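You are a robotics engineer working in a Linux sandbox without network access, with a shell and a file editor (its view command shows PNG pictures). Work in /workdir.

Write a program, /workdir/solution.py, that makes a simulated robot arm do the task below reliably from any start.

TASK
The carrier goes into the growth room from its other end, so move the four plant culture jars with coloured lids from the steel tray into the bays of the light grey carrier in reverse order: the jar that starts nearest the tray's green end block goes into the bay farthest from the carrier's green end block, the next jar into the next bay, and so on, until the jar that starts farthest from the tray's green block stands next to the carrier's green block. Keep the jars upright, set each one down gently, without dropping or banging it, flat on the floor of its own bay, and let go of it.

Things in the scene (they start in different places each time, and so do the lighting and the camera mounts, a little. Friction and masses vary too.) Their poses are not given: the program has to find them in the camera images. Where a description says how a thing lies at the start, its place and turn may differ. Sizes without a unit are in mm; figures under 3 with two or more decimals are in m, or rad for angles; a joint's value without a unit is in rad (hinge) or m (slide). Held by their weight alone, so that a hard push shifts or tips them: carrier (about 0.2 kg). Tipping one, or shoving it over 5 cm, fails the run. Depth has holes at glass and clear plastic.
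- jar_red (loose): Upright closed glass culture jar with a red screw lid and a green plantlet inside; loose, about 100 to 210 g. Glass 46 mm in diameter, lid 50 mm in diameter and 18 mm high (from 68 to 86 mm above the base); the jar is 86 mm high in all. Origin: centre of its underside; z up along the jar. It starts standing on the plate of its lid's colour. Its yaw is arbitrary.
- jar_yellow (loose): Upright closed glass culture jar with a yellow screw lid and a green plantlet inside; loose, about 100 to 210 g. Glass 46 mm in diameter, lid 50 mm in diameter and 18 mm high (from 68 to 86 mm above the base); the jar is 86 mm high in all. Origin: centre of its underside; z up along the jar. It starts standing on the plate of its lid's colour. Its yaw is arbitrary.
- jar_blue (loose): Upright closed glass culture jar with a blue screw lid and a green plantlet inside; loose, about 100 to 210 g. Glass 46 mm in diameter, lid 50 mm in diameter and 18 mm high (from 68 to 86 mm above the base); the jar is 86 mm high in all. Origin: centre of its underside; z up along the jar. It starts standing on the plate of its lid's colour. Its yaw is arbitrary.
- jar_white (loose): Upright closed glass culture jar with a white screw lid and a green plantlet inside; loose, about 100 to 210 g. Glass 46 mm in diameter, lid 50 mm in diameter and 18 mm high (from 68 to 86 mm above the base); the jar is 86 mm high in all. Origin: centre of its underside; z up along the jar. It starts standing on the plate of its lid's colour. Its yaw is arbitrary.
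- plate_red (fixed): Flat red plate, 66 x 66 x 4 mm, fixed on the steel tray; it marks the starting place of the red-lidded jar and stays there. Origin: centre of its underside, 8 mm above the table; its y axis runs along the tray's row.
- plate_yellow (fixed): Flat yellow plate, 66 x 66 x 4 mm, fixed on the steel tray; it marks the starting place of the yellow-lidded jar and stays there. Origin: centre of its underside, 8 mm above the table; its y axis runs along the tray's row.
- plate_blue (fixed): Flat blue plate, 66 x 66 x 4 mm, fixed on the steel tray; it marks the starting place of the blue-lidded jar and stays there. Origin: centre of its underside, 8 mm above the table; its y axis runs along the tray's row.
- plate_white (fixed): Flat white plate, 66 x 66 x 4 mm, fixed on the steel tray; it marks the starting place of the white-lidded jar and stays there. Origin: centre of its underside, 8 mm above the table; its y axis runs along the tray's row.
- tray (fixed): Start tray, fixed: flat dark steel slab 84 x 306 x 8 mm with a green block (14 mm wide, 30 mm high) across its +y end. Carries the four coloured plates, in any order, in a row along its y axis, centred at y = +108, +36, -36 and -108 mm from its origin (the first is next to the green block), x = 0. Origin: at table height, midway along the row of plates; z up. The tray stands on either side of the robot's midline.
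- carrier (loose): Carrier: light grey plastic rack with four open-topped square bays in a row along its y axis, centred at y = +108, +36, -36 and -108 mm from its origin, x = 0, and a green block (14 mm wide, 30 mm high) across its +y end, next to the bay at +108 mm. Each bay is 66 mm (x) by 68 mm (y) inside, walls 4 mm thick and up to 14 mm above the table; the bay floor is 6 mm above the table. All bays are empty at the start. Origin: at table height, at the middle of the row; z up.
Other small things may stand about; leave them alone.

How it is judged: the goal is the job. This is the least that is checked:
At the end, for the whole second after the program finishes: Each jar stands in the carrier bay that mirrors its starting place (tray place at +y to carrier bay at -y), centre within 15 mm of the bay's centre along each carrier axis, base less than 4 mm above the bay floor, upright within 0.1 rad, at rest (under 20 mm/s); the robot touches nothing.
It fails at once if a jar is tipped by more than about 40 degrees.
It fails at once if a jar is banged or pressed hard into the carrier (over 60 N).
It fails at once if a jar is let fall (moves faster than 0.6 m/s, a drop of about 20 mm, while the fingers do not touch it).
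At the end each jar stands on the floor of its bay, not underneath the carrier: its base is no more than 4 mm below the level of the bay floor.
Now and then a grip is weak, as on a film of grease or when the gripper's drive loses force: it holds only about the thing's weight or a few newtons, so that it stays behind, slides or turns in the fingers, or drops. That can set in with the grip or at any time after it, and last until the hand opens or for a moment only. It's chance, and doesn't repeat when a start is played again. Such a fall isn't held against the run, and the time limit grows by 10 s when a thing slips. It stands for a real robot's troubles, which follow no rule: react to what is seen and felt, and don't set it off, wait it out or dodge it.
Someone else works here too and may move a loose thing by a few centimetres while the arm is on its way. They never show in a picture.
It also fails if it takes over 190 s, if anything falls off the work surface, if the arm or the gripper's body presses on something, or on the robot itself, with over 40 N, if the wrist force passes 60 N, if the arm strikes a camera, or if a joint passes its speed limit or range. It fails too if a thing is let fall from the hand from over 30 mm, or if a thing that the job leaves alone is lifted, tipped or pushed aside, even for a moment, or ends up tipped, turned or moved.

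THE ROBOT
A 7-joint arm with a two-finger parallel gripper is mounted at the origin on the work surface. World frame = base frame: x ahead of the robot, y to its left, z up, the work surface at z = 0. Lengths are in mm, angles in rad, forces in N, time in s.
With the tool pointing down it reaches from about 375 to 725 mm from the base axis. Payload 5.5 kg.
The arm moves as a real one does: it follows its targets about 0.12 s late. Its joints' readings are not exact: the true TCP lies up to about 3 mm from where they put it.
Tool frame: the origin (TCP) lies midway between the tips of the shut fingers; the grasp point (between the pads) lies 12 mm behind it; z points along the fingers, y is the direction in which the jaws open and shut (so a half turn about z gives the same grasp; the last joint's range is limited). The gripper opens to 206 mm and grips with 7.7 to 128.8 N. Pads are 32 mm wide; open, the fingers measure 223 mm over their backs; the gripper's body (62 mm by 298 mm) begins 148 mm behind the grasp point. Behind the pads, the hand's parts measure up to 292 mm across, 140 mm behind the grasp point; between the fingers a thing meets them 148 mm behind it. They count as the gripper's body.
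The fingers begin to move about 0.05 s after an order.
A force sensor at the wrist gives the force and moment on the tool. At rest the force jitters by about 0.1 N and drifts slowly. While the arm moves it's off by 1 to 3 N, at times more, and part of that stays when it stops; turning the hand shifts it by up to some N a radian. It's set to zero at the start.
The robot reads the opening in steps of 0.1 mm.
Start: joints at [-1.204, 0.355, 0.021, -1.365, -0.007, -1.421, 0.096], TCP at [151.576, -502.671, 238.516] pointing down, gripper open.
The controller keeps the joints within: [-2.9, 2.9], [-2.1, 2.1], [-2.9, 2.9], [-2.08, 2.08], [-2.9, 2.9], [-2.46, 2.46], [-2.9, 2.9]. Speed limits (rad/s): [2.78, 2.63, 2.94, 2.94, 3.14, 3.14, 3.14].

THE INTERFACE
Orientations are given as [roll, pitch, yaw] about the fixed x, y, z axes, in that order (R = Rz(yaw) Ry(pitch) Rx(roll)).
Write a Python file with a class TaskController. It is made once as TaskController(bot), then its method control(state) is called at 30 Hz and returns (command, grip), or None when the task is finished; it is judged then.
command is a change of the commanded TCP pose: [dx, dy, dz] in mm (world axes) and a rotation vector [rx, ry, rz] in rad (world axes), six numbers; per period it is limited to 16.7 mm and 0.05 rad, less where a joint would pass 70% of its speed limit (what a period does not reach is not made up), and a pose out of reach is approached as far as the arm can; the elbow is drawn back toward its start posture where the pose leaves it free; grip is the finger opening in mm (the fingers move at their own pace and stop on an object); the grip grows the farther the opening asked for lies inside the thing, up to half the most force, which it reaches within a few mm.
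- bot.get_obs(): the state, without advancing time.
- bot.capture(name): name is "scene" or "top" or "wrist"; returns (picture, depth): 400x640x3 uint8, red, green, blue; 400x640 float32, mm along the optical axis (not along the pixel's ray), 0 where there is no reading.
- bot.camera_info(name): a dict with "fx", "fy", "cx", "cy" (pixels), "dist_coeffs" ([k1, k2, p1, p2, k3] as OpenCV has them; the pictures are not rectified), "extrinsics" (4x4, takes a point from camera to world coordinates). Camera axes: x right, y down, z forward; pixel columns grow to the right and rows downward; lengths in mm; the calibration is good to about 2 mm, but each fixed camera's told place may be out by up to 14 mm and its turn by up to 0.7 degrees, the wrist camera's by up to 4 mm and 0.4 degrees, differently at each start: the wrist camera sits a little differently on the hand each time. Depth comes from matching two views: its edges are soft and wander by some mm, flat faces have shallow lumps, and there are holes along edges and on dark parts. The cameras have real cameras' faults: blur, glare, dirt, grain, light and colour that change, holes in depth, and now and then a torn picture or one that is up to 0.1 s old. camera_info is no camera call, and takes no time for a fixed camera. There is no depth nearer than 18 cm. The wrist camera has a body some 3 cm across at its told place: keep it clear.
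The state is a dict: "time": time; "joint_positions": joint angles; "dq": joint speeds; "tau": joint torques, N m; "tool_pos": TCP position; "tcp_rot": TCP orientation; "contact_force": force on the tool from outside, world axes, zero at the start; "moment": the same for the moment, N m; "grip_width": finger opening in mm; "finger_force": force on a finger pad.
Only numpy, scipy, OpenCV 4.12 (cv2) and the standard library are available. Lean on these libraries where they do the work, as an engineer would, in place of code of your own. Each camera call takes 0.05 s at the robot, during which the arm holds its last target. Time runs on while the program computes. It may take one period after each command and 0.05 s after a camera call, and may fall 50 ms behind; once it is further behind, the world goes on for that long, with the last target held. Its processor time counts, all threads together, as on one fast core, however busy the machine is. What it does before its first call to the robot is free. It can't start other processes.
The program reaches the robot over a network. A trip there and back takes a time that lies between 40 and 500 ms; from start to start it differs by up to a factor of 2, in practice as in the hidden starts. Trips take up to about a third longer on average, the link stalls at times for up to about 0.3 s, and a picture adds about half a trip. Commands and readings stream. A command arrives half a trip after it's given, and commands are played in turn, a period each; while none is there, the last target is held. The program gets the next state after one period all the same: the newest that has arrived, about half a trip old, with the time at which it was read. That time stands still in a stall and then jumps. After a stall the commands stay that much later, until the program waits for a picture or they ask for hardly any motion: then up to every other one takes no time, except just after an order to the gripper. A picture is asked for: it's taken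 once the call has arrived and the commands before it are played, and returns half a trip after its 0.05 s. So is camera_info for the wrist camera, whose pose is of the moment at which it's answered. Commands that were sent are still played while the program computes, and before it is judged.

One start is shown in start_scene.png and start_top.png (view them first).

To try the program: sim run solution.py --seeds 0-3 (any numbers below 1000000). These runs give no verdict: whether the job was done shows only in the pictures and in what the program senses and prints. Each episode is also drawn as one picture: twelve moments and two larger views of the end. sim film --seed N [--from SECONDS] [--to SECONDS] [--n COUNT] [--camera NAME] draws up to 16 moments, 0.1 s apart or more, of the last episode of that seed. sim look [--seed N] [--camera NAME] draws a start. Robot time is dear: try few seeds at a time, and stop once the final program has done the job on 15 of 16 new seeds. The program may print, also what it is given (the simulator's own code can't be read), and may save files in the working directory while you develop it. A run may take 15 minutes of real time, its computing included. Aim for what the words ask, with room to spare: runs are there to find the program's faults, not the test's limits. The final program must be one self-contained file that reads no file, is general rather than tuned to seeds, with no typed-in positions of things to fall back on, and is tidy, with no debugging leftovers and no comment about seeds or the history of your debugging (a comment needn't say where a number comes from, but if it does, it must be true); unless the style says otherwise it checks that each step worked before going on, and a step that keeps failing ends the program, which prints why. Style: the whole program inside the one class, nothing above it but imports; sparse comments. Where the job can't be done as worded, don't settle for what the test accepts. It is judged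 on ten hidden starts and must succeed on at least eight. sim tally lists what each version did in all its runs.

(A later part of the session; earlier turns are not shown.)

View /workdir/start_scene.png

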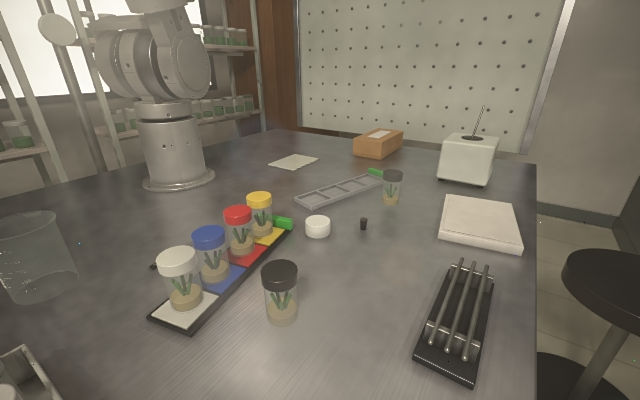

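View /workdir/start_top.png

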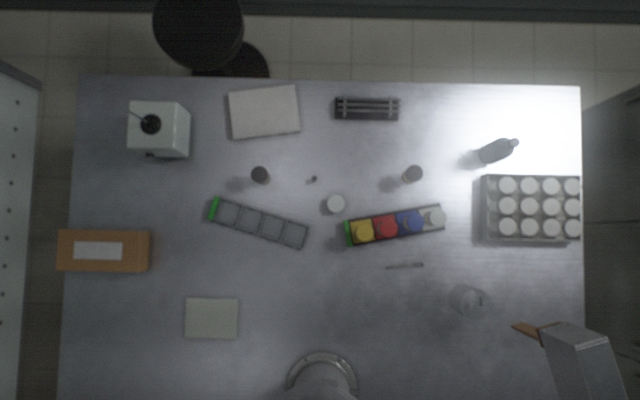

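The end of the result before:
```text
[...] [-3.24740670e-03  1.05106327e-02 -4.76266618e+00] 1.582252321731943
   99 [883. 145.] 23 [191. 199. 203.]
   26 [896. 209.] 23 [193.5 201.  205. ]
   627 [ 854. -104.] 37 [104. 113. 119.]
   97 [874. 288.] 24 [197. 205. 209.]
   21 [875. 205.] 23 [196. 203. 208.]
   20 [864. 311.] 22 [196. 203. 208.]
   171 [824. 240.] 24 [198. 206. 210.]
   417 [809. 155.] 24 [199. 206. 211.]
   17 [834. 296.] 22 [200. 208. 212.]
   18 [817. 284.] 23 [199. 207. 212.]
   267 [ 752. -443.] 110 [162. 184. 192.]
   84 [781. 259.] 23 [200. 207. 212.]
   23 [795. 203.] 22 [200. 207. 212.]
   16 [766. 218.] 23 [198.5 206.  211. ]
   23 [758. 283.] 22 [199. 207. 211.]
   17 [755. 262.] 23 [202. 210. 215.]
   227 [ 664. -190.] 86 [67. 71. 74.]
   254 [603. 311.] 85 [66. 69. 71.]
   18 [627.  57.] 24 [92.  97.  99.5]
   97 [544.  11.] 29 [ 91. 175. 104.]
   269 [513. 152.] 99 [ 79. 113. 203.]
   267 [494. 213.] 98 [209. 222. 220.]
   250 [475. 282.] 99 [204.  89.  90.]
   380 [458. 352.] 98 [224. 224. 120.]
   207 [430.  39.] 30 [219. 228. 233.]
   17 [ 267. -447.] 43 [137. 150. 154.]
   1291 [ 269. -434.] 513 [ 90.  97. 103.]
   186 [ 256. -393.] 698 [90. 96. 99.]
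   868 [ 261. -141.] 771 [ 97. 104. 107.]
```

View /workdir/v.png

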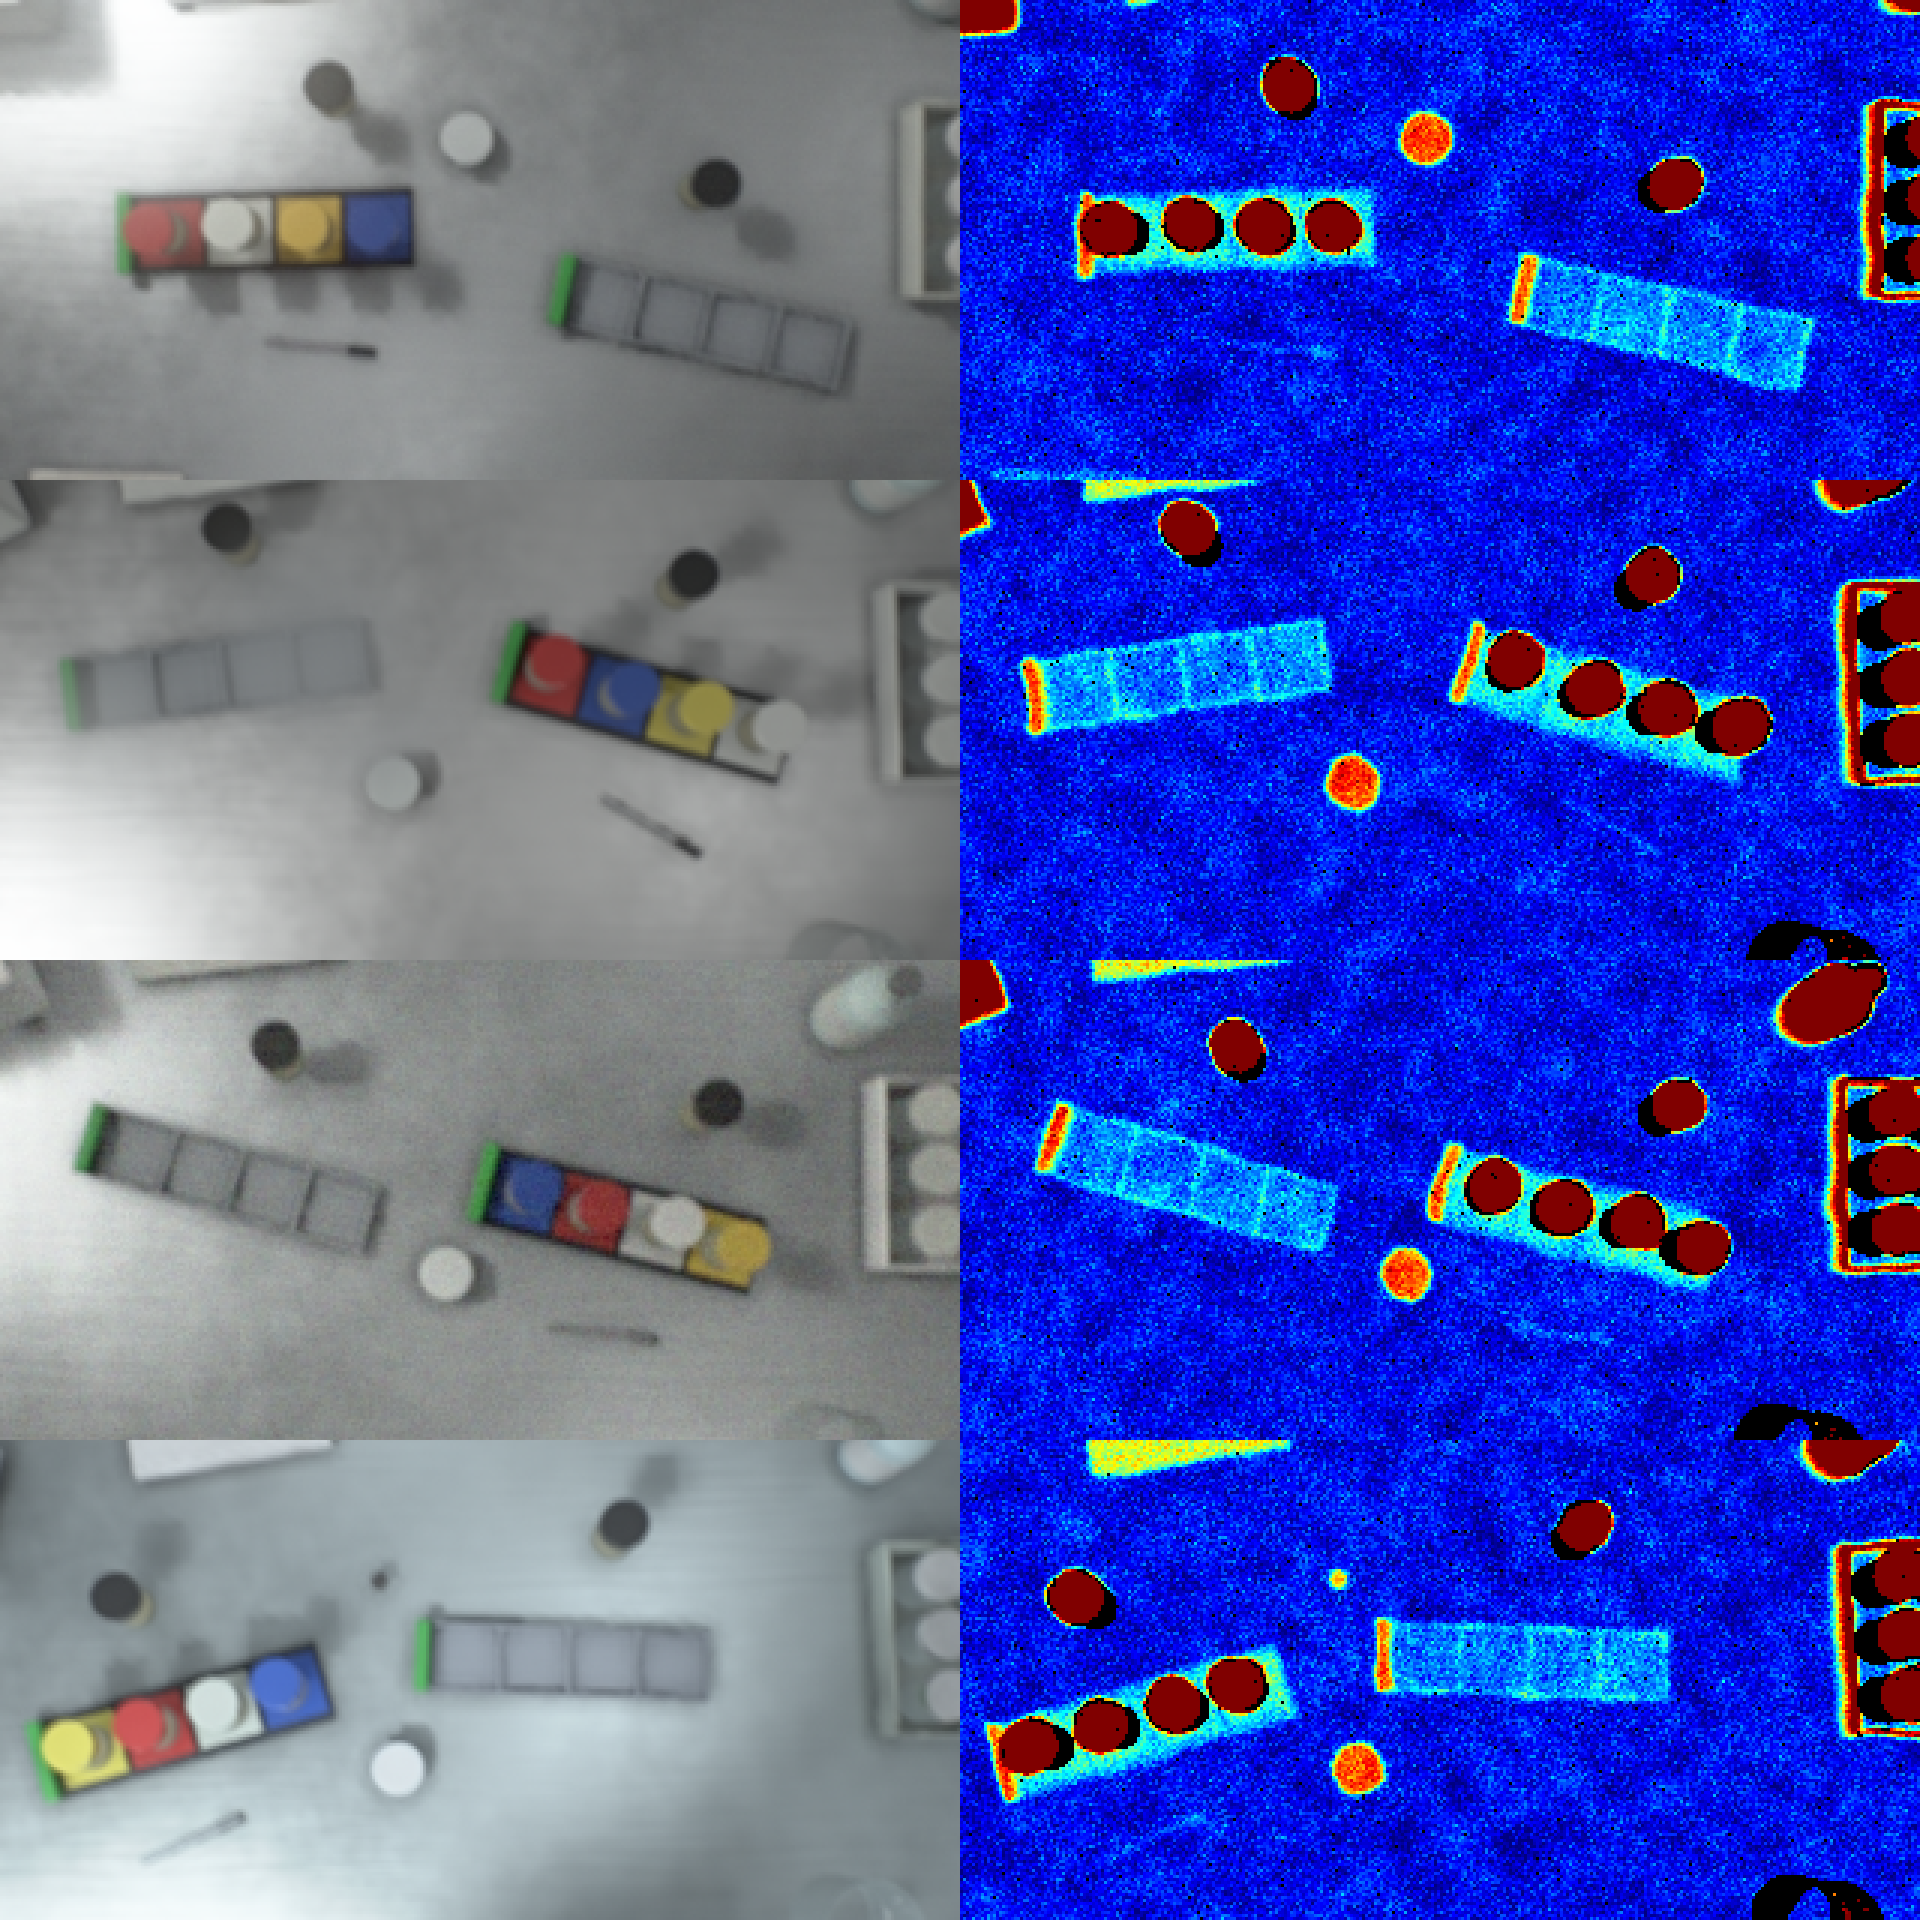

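```bash
cd /workdir; cat > ex.py <<'E'
import numpy as np, cv2, pickle
from scipy import ndimage as ndi
from scipy.spatial.transform import Rotation as Rot
class TaskController:
    def __init__(s,bot):
        s.bot=bot; s.g=s.job(); s.grip=206; s.log=[]; s.shots=[]; s.tag=''
    def control(s,st):
        s.s=st
        try: c=next(s.g)
        except StopIteration:
            pickle.dump((s.log,s.shots),open('d/ex.pkl','wb')); return None
        s.log.append((s.tag,st,s.p.copy(),s.grip))
        return c,s.grip
    def move(s,p,yaw=None,v=250):
        p=np.array(p,float); yaw=s.yaw if yaw is None else yaw
        T=max(np.linalg.norm(p-s.p)/v*1.5,abs(yaw-s.yaw)*1.5,0.4); n=int(T*30)
        p0=s.p.copy();y0=s.yaw
        for i in range(1,n+1):
            t=i/n;t=t*t*(3-2*t)
            q=p0+(p-p0)*t;y=y0+(yaw-y0)*t
            c=np.r_[q-s.p,0,0,y-s.yaw];s.p=q;s.yaw=y
            yield c
    def wait(s,T):
        for i in range(int(T*30)): yield np.zeros(6)
    def shot(s):
        yield from s.wait(.7)
        im,d=s.bot.capture('wrist');ci=s.bot.camera_info('wrist');st=s.bot.get_obs()
        s.shots.append((im,d,ci,st))
        E=ci['extrinsics'];v,u=np.mgrid[:400,:640]
        P=np.stack([(u-ci['cx'])/ci['fx']*d,(v-ci['cy'])/ci['fy']*d,d],-1)@E[:3,:3].T+E[:3,3]
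        print(st['time'],s.p,st['tool_pos'],st['tcp_rot'],st['joint_positions'].round(2),st['grip_width'],st['finger_force'],st['contact_force'])
        return P,d
    def job(s):
        s.p=s.s['tool_pos'].copy();s.yaw=s.s['tcp_rot'][2]
        s.grip=80
        yaw=-np.pi/2+0.28
        yield from s.move([513,152,240],yaw)
        P,d=yield from s.shot()
        m=(d>0)&(abs(P[...,2]-98)<10)&(np.linalg.norm(P[...,:2]-[513,152],axis=-1)<70)
        lab,n=ndi.label(m);k=np.argmax(np.bincount(lab[m]));c=P[lab==k].mean(0);print(c)
        yield from s.move([c[0],c[1],120])
        yield from s.shot()
        yield from s.move([c[0],c[1],66])
        yield from s.shot()
        s.tag='close'
        for g in (56,50,49.5,49,48,47,45,42):
            s.grip=g; yield from s.wait(.8); print(g,s.s['grip_width'],s.s['finger_force'],s.s['contact_force'])
        s.grip=48.5
        yield from s.shot()
        s.tag='lift'
        yield from s.move([c[0],c[1],86])
        yield from s.shot()
        s.tag='down'
        for i in range(22):
            yield from s.move([c[0],c[1],68-i*.25 if i else 68]); 
            if i==0: yield from s.wait(.6)
            print(s.p[2],s.s['tool_pos'][2].round(2),s.s['contact_force'].round(1),s.s['finger_force'])
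            if s.s['contact_force'][2]>15:break
        s.tag='lift2'
        yield from s.move([c[0],c[1],180])
        yield from s.move([535,-180,180],-np.pi/2)
        yield from s.shot()
        yield from s.move([535,-180,90],-np.pi/2)
        yield from s.shot()
        yield from s.move([535,-40,90],-np.pi/2)
        yield from s.shot()
E
sim run ex.py --seeds 3
cat > v3.py <<'E'
import pickle,cv2,numpy as np
log,shots=pickle.load(open('d/ex.pkl','rb'))
rows=[]
for im,d,ci,st in shots:
    E=ci['extrinsics'];v,u=np.mgrid[:400,:640]
    P=np.stack([(u-ci['cx'])/ci['fx']*d,(v-ci['cy'])/ci['fy']*d,d],-1)@E[:3,:3].T+E[:3,3]
    H=P[...,2]
    h=cv2.applyColorMap(np.clip(np.where(H<20,(H+5)*6,150+(H-20)*.6),0,255).astype('u1'),cv2.COLORMAP_JET);h[d==0]=0
    rows.append(np.hstack([im[:300,:,::-1],h[:300]]))
cv2.imwrite('v.png',np.vstack(rows))
E
python3 v3.py; ls pics
```

View /workdir/v.png

```text
seed 3: ran (36.44 s)
  peaks (forces smoothed over 0.04 s; joint_speed as a share of its limit): {'wrist_N': 20.96, 'joint_speed': 0.21}
  printed:
    5.9417 [513. 152. 240.] [513.14155162 151.5610771  240.41287085] [-3.14150644e+00 -3.15805301e-04 -1.29093595e+00] [ 0.2   0.33  0.24 -1.39 -0.08 -1.43  1.74] 79.968 0.0 [ 0.29859185  0.03308014 -0.68551842]
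    [517.28529712 129.30654673 100.61721831]
    8.3583 [517.28529712 129.30654673 120.        ] [517.4505822  128.7904701  120.45704562] [-3.14147080e+00 -2.95011757e-04 -1.29100521e+00] [ 0.26  0.43  0.11 -1.59 -0.05 -1.13  1.67] 79.968 0.0 [-0.14974835 -0.19313528 -0.50386344]
    10.375 [517.28529712 129.30654673  66.        ] [517.90476596 129.05360424  67.00137584] [-3.13991346e+00 -1.55835982e-04 -1.29082024e+00] [ 0.29  0.49  0.05 -1.65 -0.03 -1.    1.65] 79.968 0.0 [-0.21228453 -0.12470913 -0.31729259]
    56 56.007 0.0 [-0.19134348 -0.08536855 -0.42274549]
    50 49.98 0.10513815796002746 [ 0.01541042  0.16449514 -0.81775481]
    49.5 49.686 6.923779472708702 [ 0.22061908  0.01982635 -0.18390844]
    49 49.391999999999996 16.629119217395782 [-0.07845617  0.33612167  0.20877488]
    48 48.951 41.76788315176964 [-0.18142609  0.47504415  0.7759196 ]
    47 48.804 64.39834892749786 [-0.95122801  0.33439914  2.15454061]
    45 48.804 64.39883798360825 [-0.07948205 -0.15954208  1.52006207]
    42 48.804 64.3978402018547 [ 0.0597975  -0.48632585  1.55181974]
    18.375 [517.28529712 129.30654673  66.        ] [517.3660575  128.90607163  66.42226495] [-3.14158487e+00 -8.09242896e-05 -1.29084327e+00] [ 0.35  0.52 -0.02 -1.62  0.01 -1.    1.61] 49.098 27.661567081231624 [ 0.61176536 -0.38602249  1.31566926]
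    20.3917 [517.28529712 129.30654673  86.        ] [517.60633932 128.96068298  86.97084558] [-3.14049159e+00 -5.79656701e-05 -1.29106054e+00] [ 0.35  0.49 -0.02 -1.6   0.01 -1.05  1.61] 49.098 27.686561518348753 [-0.42068587 -0.59262678 -1.56116115]
    68.0 66.78 [ 0.1 -0.4 -1.3] 27.68121813191101
    67.75 66.75 [ 0.1 -0.2 -1.3] 27.682653916999698
    67.5 67.39 [-0.  -0.2 -1.4] 27.68691668054089
    67.25 68.0 [-0.  -0.2 -1.3] 27.684994612354785
    67.0 68.02 [ 0.1 -0.1 -1.2] 27.6850545569323
    66.75 68.03 [ 0.3 -0.1 -1.2] 27.68713074736297
    66.5 68.05 [ 0.1  0.  -1.5] 27.688072635792196
    66.25 68.06 [ 0.2  0.1 -1.4] 27.688402400817722
    66.0 67.06 [ 0.1 -0.  -1.4] 27.68603727919981
    65.75 66.84 [ 0.1  0.1 -1.6] 27.682179843541235
    65.5 66.42 [-0.1  0.6  2. ] 27.675937805324793
    65.25 66.37 [-1.8  0.8  8.8] 27.665128391236067
    65.0 66.3 [-2.6  1.2 19.3] 27.562316302210093
    30.35 [ 535. -180.  180.] [ 534.81613319 -180.28861883  180.45131331] [ 3.14097431e+00  2.92941673e-04 -1.57082997e+00] [-0.21  0.49 -0.05 -1.34  0.02 -1.32  1.31] 49.098 27.680547782219946 [ 0.32435953 -0.28613515 -1.14780194]
    32.5083 [ 535. -180.   90.] [ 535.76625217 -180.41408966   90.24492198] [-3.14107943e+00  2.32509221e-04 -1.57105269e+00] [-0.22  0.55 -0.04 -1.48  0.02 -1.1   1.31] 49.098 27.681323681026697 [-0.28788784 -0.39480085 -1.76153199]
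    34.9667 [535. -40.  90.] [534.83307128 -40.4784187   90.56745208] [-3.14157096e+00 -2.14490716e-04 -1.57073998e+00] [ 0.03  0.5  -0.03 -1.58  0.01 -1.06  1.57] 49.098 27.67885500798002 [ 0.23339439  0.01475834 -1.6222773 ]
seed 3 drawn, picture: /workdir/pics/film_5_3.png
1 run
film_5_3.png
```

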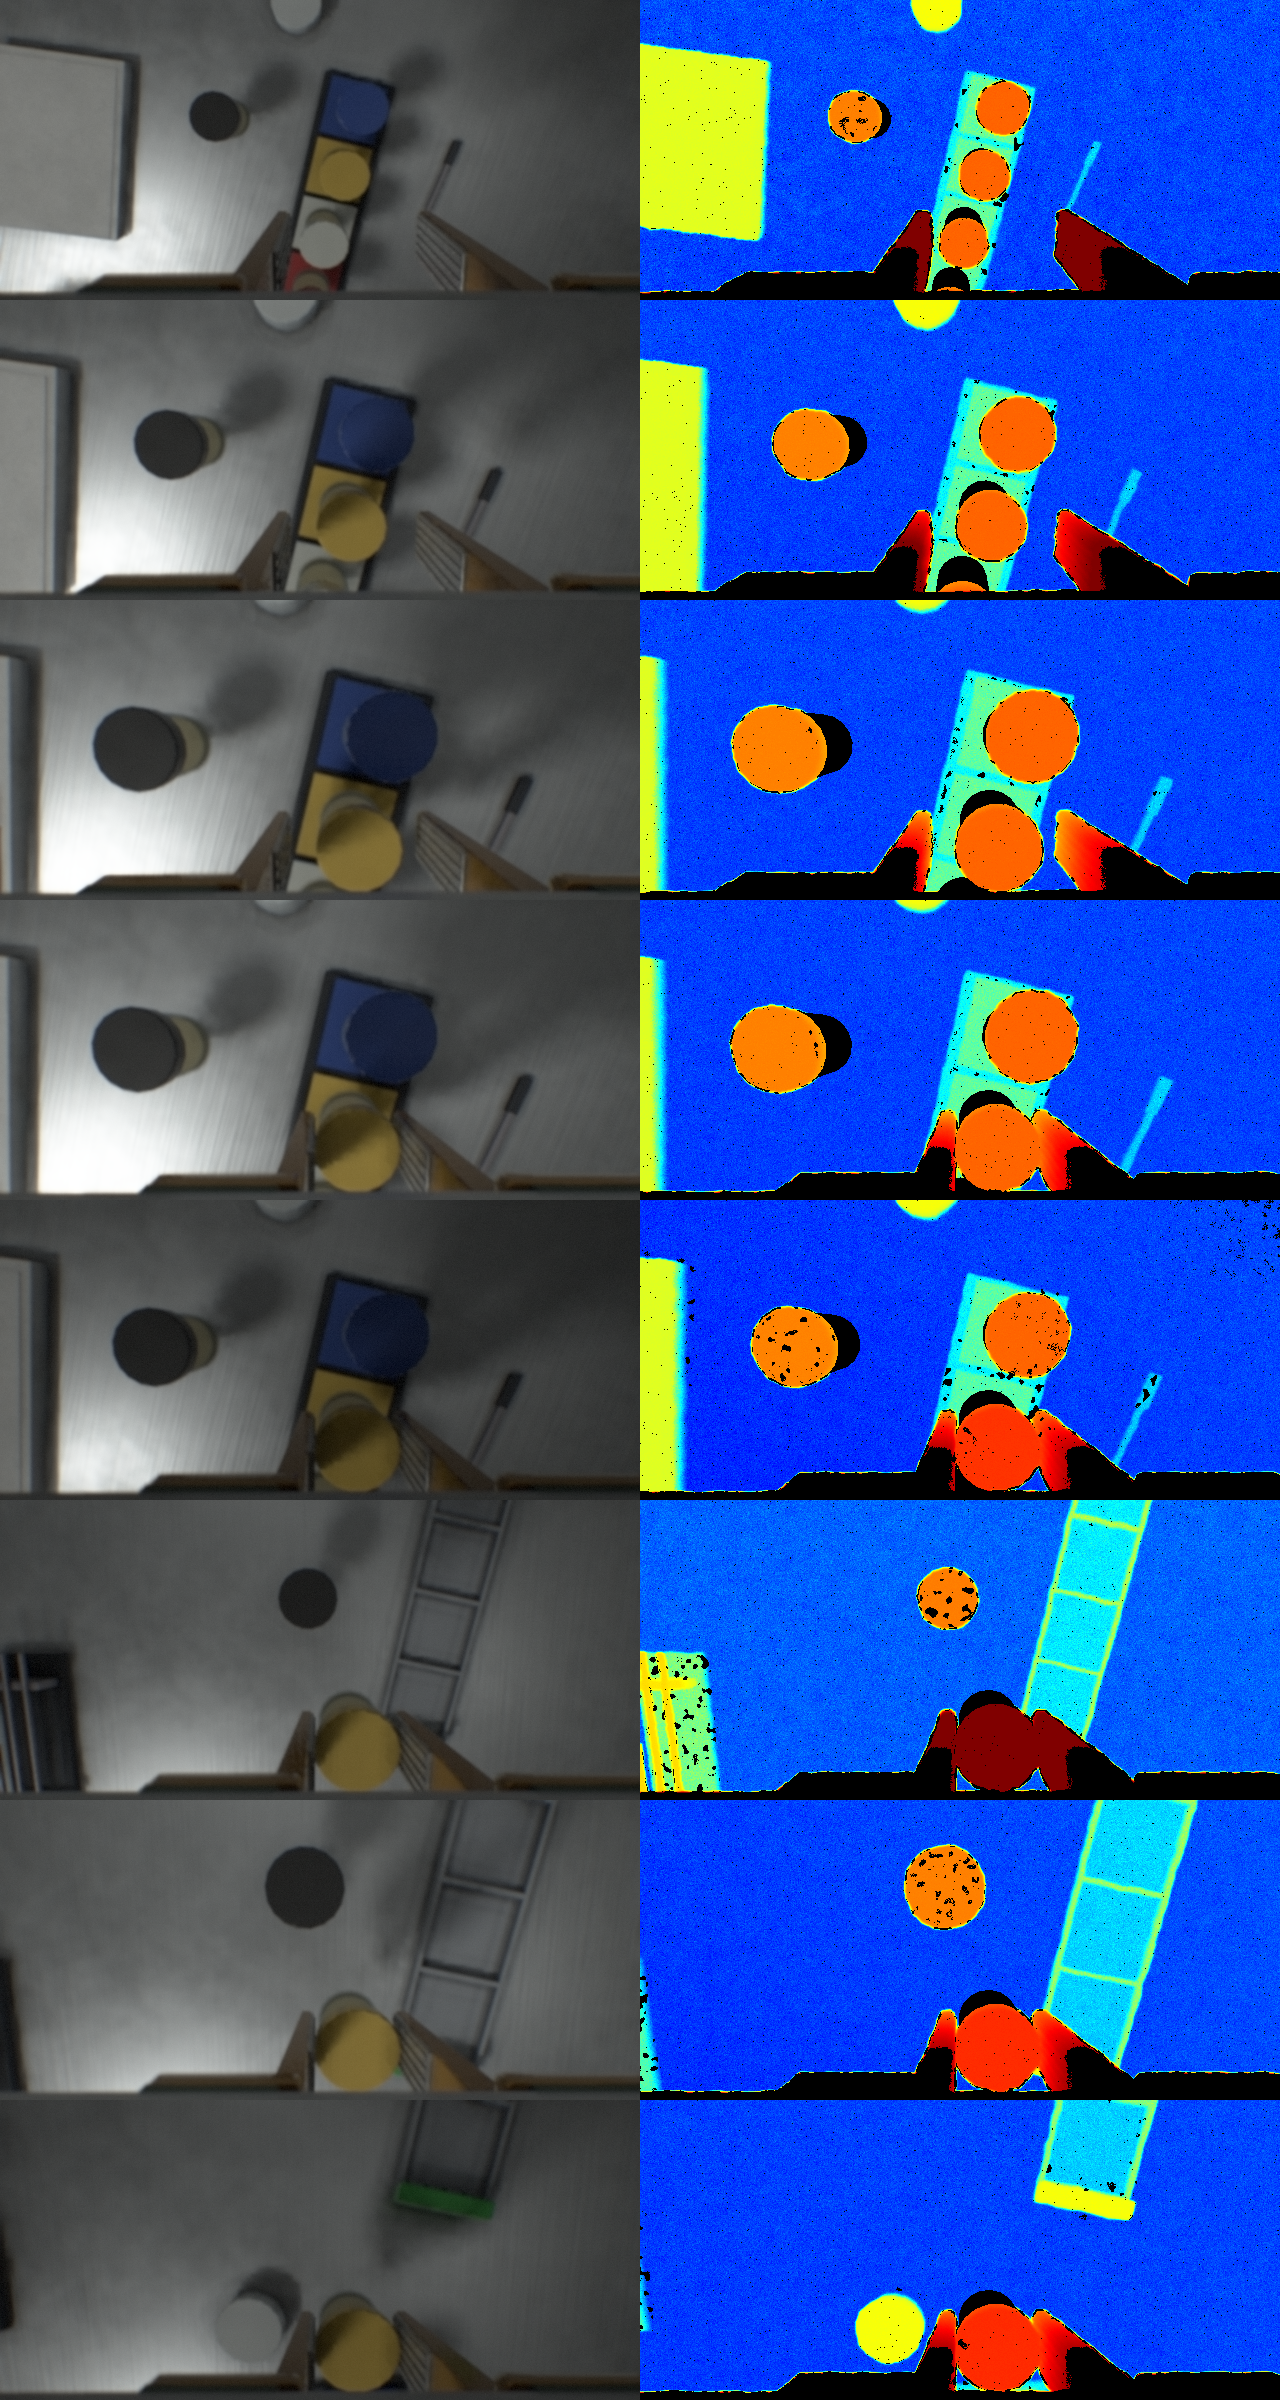

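View /workdir/pics/film_5_3.png

```bash
cd /workdir; cat > v4.py <<'E'
import pickle,cv2,numpy as np
from scipy.spatial.transform import Rotation as Rot
np.set_printoptions(precision=3,suppress=True,linewidth=150)
log,shots=pickle.load(open('d/ex.pkl','rb'))
for k,(im,d,ci,st) in enumerate(shots):
    T=np.eye(4);T[:3,:3]=Rot.from_euler('xyz',st['tcp_rot']).as_matrix();T[:3,3]=st['tool_pos']
    X=np.linalg.inv(T)@ci['extrinsics']
    print(X[:3,3],Rot.from_matrix(X[:3,:3]).as_rotvec())
    v,u=np.mgrid[:400,:640]
    C=np.stack([(u-ci['cx'])/ci['fx']*d,(v-ci['cy'])/ci['fy']*d,d],-1)
    Q=C@X[:3,:3].T+X[:3,3]
    P=C@ci['extrinsics'][:3,:3].T+ci['extrinsics'][:3,3]
    m=(d>0)&(abs(P[...,2])<8);W=P[m];A=np.c_[W[:,:2]-st['tool_pos'][:2],np.ones(len(W))];kk=np.ones(len(W),bool)
    for t in (3,2,1.5,1.5):
        c=np.linalg.lstsq(A[kk],W[kk,2],rcond=None)[0];kk=abs(W[:,2]-A@c)<t
    print('  plane',c*[1000,1000,1],(W[:,2]-A@c)[kk].std())
    if k==0:
        for z in range(-80,5,8):
            for sg in(-1,1):
                m=(d>0)&(abs(Q[...,2]-z)<2)&(Q[...,1]*sg>0)
                if m.sum()>5: print(z,np.percentile(Q[m][:,:2],[2,98],axis=0).T.ravel())
    if k>=2:
        m=(d>0)&(abs(Q[...,2]+32)<8)&(abs(Q[...,1])<18)&(abs(Q[...,0])<35)
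        print('  lid',Q[m].mean(0),np.percentile(Q[m][:,0],[1,99]))
for tag,st,p,g in log:
    if tag in('lift','lift2') and int(st['time']*30)%4==0: print(tag,round(st['time'],2),p,st['tool_pos'],st['contact_force'])
E
python3 v4.py; sim film --seed 3 --from 17 --to 21 --n 4 --camera scene
```

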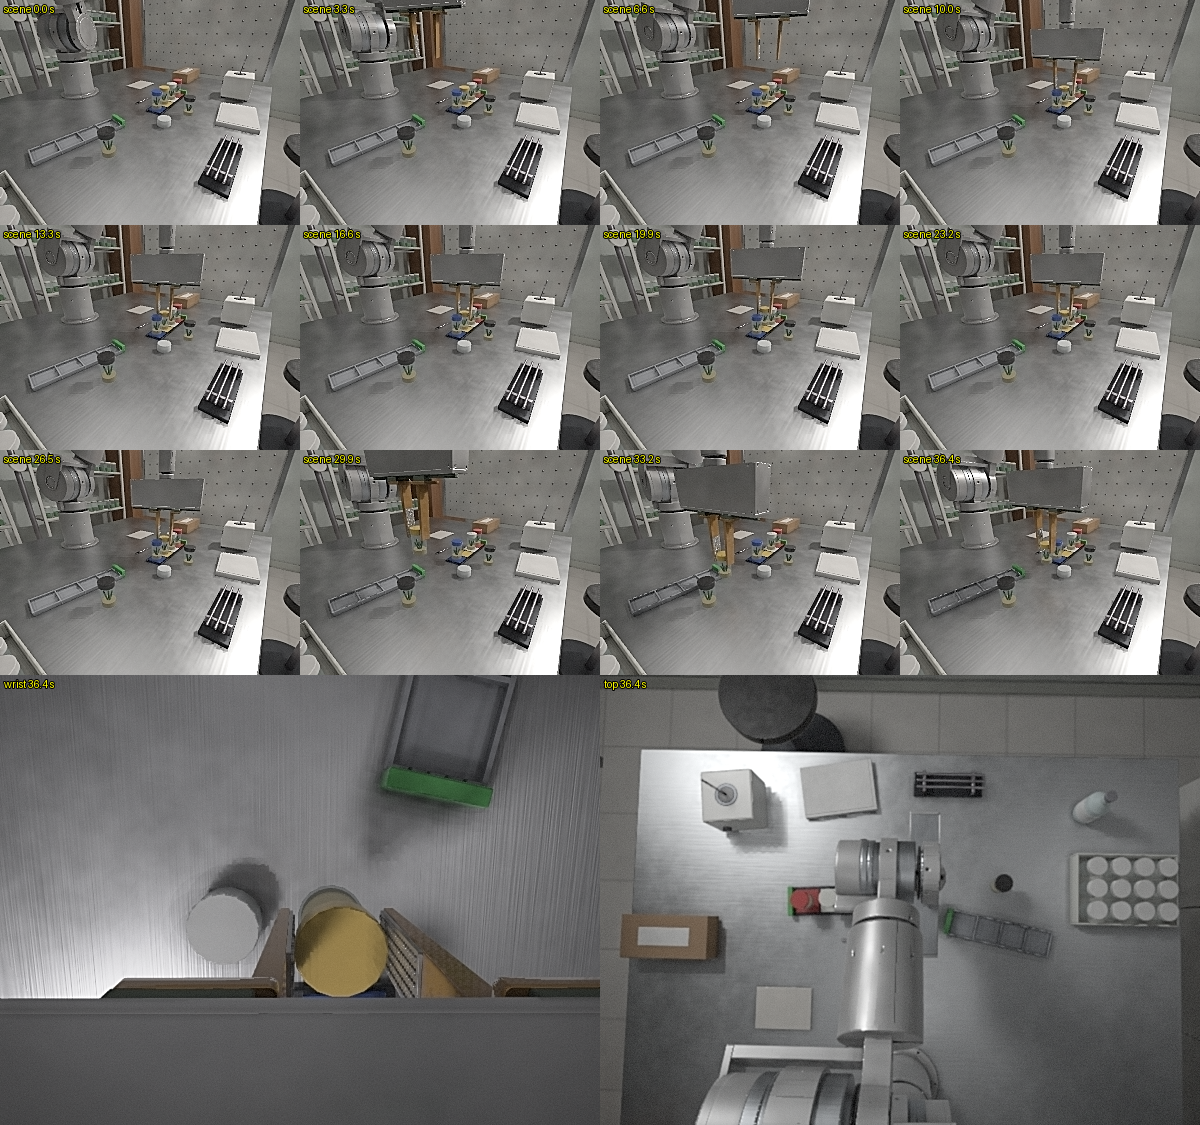

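```text
[  67.997  -21.74  -257.515] [-0.145 -0.143  1.567]
  plane [ 0.463 -1.592  3.193] 0.7239476012379779
-80 [ -5.84   16.419 -52.835 -39.696]
-80 [-5.471 16.343 39.578 54.33 ]
-72 [ -10.489   16.337 -168.842  -39.594]
-72 [-8.781 16.482 39.683 50.053]
-64 [ -9.695  16.391 -53.336 -39.698]
-64 [-11.364  16.076  39.512  50.137]
-56 [-12.963  16.104 -48.465 -39.835]
-56 [-11.329  15.836  39.505  61.994]
-48 [-18.248  16.241 -90.574 -39.753]
-48 [-12.554  15.822  39.589  52.393]
-40 [-16.775  16.296 -49.427 -39.732]
-40 [-16.835  15.751  39.914  49.363]
-32 [ -21.774   16.708 -127.648  -39.77 ]
-32 [-13.512  15.614  39.997  47.391]
-24 [-10.11   16.538 -50.386 -39.775]
-24 [-12.322  15.333  40.213  48.805]
-16 [-19.93   16.2   -49.193 -39.978]
-16 [-12.973  15.858  39.912  52.781]
-8 [-19.587  15.618 -64.02  -40.271]
-8 [-14.472  15.999  40.496  61.336]
0 [-17.807  14.323  42.262  57.785]
[  67.999  -21.74  -257.506] [-0.145 -0.143  1.567]
  plane [ 0.26  -1.954  2.977] 0.6798383037899818
[  67.995  -21.741 -257.509] [-0.145 -0.143  1.567]
  plane [ 0.283 -1.423  3.038] 0.6571565467590215
  lid [  0.119  -0.009 -33.61 ] [-24.024  22.711]
[  67.995  -21.741 -257.51 ] [-0.145 -0.143  1.567]
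  plane [-0.222 -1.361  2.981] 0.6583077240345719
  lid [  0.223  -0.258 -34.111] [-23.765  22.849]
[  67.996  -21.74  -257.512] [-0.145 -0.143  1.567]
  plane [-1.387 -2.835  2.583] 0.6646033402533724
  lid [  0.25   -0.121 -34.096] [-23.545  22.925]
[  67.996  -21.739 -257.509] [-0.145 -0.143  1.567]
  plane [-0.192 -1.528  4.264] 0.6992755501303546
  lid [  0.428  -0.194 -34.041] [-23.778  22.675]
[  67.99   -21.743 -257.503] [-0.145 -0.143  1.567]
  plane [-1.993 -2.23   3.001] 0.6628418916014934
  lid [  0.281  -0.204 -34.061] [-23.984  22.63 ]
[  67.999  -21.74  -257.512] [-0.145 -0.143  1.567]
  plane [-0.813 -1.084  2.955] 0.6642129941271749
  lid [  0.308  -0.118 -34.043] [-23.998  22.795]
lift 17.48 [517.285 129.307  66.394] [517.4   128.897  66.414] [-0.86  -0.76   2.785]
lift 18.43 [517.285 129.307  69.125] [517.367 128.91   66.424] [ 0.412 -0.52   1.456]
lift 18.68 [517.285 129.307  84.519] [517.363 128.91   66.422] [ 0.533 -0.457  1.414]
lift 18.81 [517.285 129.307  86.   ] [517.358 128.898  66.428] [ 0.756 -0.204  0.278]
lift 18.83 [517.285 129.307  86.   ] [517.161 128.855  66.456] [ 0.526  0.027 -1.97 ]
lift 19.09 [517.285 129.307  86.   ] [515.897 128.665  77.563] [-0.064 -0.209 -2.008]
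lift 19.23 [517.285 129.307  86.   ] [518.399 129.639  86.24 ] [-0.308 -0.458 -0.304]
lift 19.34 [517.285 129.307  86.   ] [518.481 129.688  87.403] [-0.479 -0.528 -1.396]
lift2 26.29 [517.285 129.307  76.96 ] [517.663 128.925  66.295] [-2.452  1.307 19.249]
lift2 26.41 [517.285 129.307 105.48 ] [517.694 128.931  66.289] [-4.131  0.757 20.592]
lift2 26.55 [517.285 129.307 139.52 ] [517.776 128.895  66.292] [-3.633  1.228 19.032]
lift2 26.56 [517.285 129.307 147.599] [517.793 128.891  66.296] [-3.702  1.386 18.807]
lift2 26.69 [517.285 129.307 168.04 ] [517.739 128.848  66.338] [3.354 2.796 9.364]
lift2 26.8 [517.285 129.307 180.   ] [511.461 126.943  72.823] [-0.9   -0.654 -5.427]
lift2 26.95 [517.553 124.637 180.   ] [511.643 127.773 106.003] [ 0.364 -0.084 -2.791]
lift2 27.09 [518.301 111.578 180.   ] [515.571 130.761 141.71 ] [ 0.732 -0.059 -1.285]
lift2 27.23 [519.447  91.56  180.   ] [516.003 131.816 166.799] [-0.319  0.136  0.186]
lift2 27.36 [520.911  66.008 180.   ] [517.946 131.309 177.617] [ 0.503  0.555 -0.132]
lift2 27.48 [522.609  36.352 180.   ] [517.998 125.786 178.393] [ 0.037  1.008 -1.781]
lift2 27.62 [524.461   4.019 180.   ] [518.665 112.45  178.85 ] [ 1.22   1.064 -2.03 ]
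lift2 27.76 [526.384 -29.564 180.   ] [519.336  85.632 179.914] [-0.526 -0.729 -1.12 ]
lift2 27.89 [528.764 -71.124 180.   ] [519.972  57.821 180.453] [ 0.193  0.307 -2.21 ]
lift2 28.0 [530.118 -94.766 180.   ] [520.884  33.385 180.813] [ 0.652  0.106 -2.28 ]
lift2 28.03 [ 530.55  -102.297  180.   ] [520.994  25.53  180.933] [ 0.011  0.498 -2.253]
lift2 28.16 [ 531.766 -123.53   180.   ] [521.18   -5.218 181.568] [ 0.802 -0.365 -2.42 ]
lift2 28.27 [ 533.158 -147.832  180.   ] [524.026 -34.676 182.198] [ 0.001 -0.437 -1.677]
lift2 28.43 [ 534.212 -166.245  180.   ] [526.677 -72.207 182.362] [ 0.968 -0.233 -0.666]
lift2 28.56 [ 534.848 -177.34   180.   ] [ 528.235 -103.713  182.274] [ 0.426 -0.391 -2.229]
lift2 28.69 [ 535. -180.  180.] [ 529.68  -132.07   182.308] [-0.083 -0.182 -1.628]
lift2 28.82 [ 535. -180.  180.] [ 530.428 -156.785  182.504] [-0.079 -0.613 -2.1  ]
lift2 28.95 [ 535. -180.  180.] [ 531.005 -174.053  182.448] [-0.289 -2.671 -1.436]
lift2 29.09 [ 535. -180.  180.] [ 533.855 -181.135  181.22 ] [ 0.344 -1.513 -1.46 ]
lift2 29.23 [ 535. -180.  180.] [ 535.329 -179.335  180.262] [-0.282 -0.24  -2.176]
lift2 29.35 [ 535. -180.  180.] [ 536.271 -178.253  180.004] [ 0.006 -0.271 -1.489]
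lift2 30.42 [ 535.    -180.     171.694] [ 534.816 -180.299  180.453] [ 0.344 -0.187 -1.275]
lift2 30.56 [ 535.    -180.     143.394] [ 534.815 -180.294  180.452] [ 0.357 -0.348 -1.255]
lift2 30.68 [ 535.    -180.     110.874] [ 534.737 -180.284  180.403] [ 0.419 -0.223 -1.231]
lift2 30.82 [ 535.    -180.      91.011] [ 534.355 -180.201  179.814] [-0.659  0.191  0.335]
lift2 30.96 [ 535. -180.   90.] [ 538.254 -181.555  170.175] [ 0.645 -0.047  1.961]
lift2 31.09 [ 535. -180.   90.] [ 537.238 -182.127  141.149] [ 0.593 -0.401 -0.815]
lift2 31.23 [ 535. -180.   90.] [ 533.119 -182.042  107.902] [ 0.069 -0.304 -3.908]
lift2 31.35 [ 535. -180.   90.] [ 530.435 -181.684   91.573] [-0.947 -0.333 -4.697]
lift2 31.49 [ 535. -180.   90.] [ 532.244 -181.672   90.591] [ 0.029  0.036 -1.665]
lift2 32.54 [ 535.    -177.455   90.   ] [ 535.762 -180.43    90.242] [-0.14  -0.408 -1.726]
lift2 32.67 [ 535.   -165.44   90.  ] [ 535.753 -180.501   90.255] [-0.044 -0.454 -1.638]
lift2 32.69 [ 535.    -159.679   90.   ] [ 535.746 -180.506   90.251] [-0.006 -0.467 -1.665]
lift2 32.83 [ 535.   -130.72   90.  ] [ 535.486 -180.487   90.163] [-0.051 -0.383 -1.679]
lift2 32.96 [535.   -97.46  90.  ] [ 535.16  -180.423   90.321] [ 0.234 -0.303 -1.516]
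lift2 33.23 [535.    -45.564  90.   ] [ 533.937 -159.922   90.279] [ 0.281 -2.333 -1.713]
lift2 33.47 [535. -40.  90.] [ 533.827 -101.253   90.347] [ 0.311 -0.698 -1.018]
lift2 33.49 [535. -40.  90.] [533.859 -94.924  90.398] [-0.579 -0.759 -1.034]
lift2 33.6 [535. -40.  90.] [533.972 -69.302  90.508] [ 0.482  0.562 -1.557]
lift2 33.63 [535. -40.  90.] [534.008 -62.419  90.521] [ 0.25   1.508 -2.215]
lift2 33.76 [535. -40.  90.] [534.258 -43.478  90.554] [ 0.821  1.513 -1.555]
lift2 33.87 [535. -40.  90.] [534.75  -38.918  90.572] [ 0.321  1.1   -1.664]
lift2 33.89 [535. -40.  90.] [534.76  -39.076  90.588] [-0.306 -1.272 -1.694]
lift2 34.02 [535. -40.  90.] [534.779 -39.255  90.612] [ 0.2   -0.185 -1.588]
picture: /workdir/pics/part_0_3.png
```

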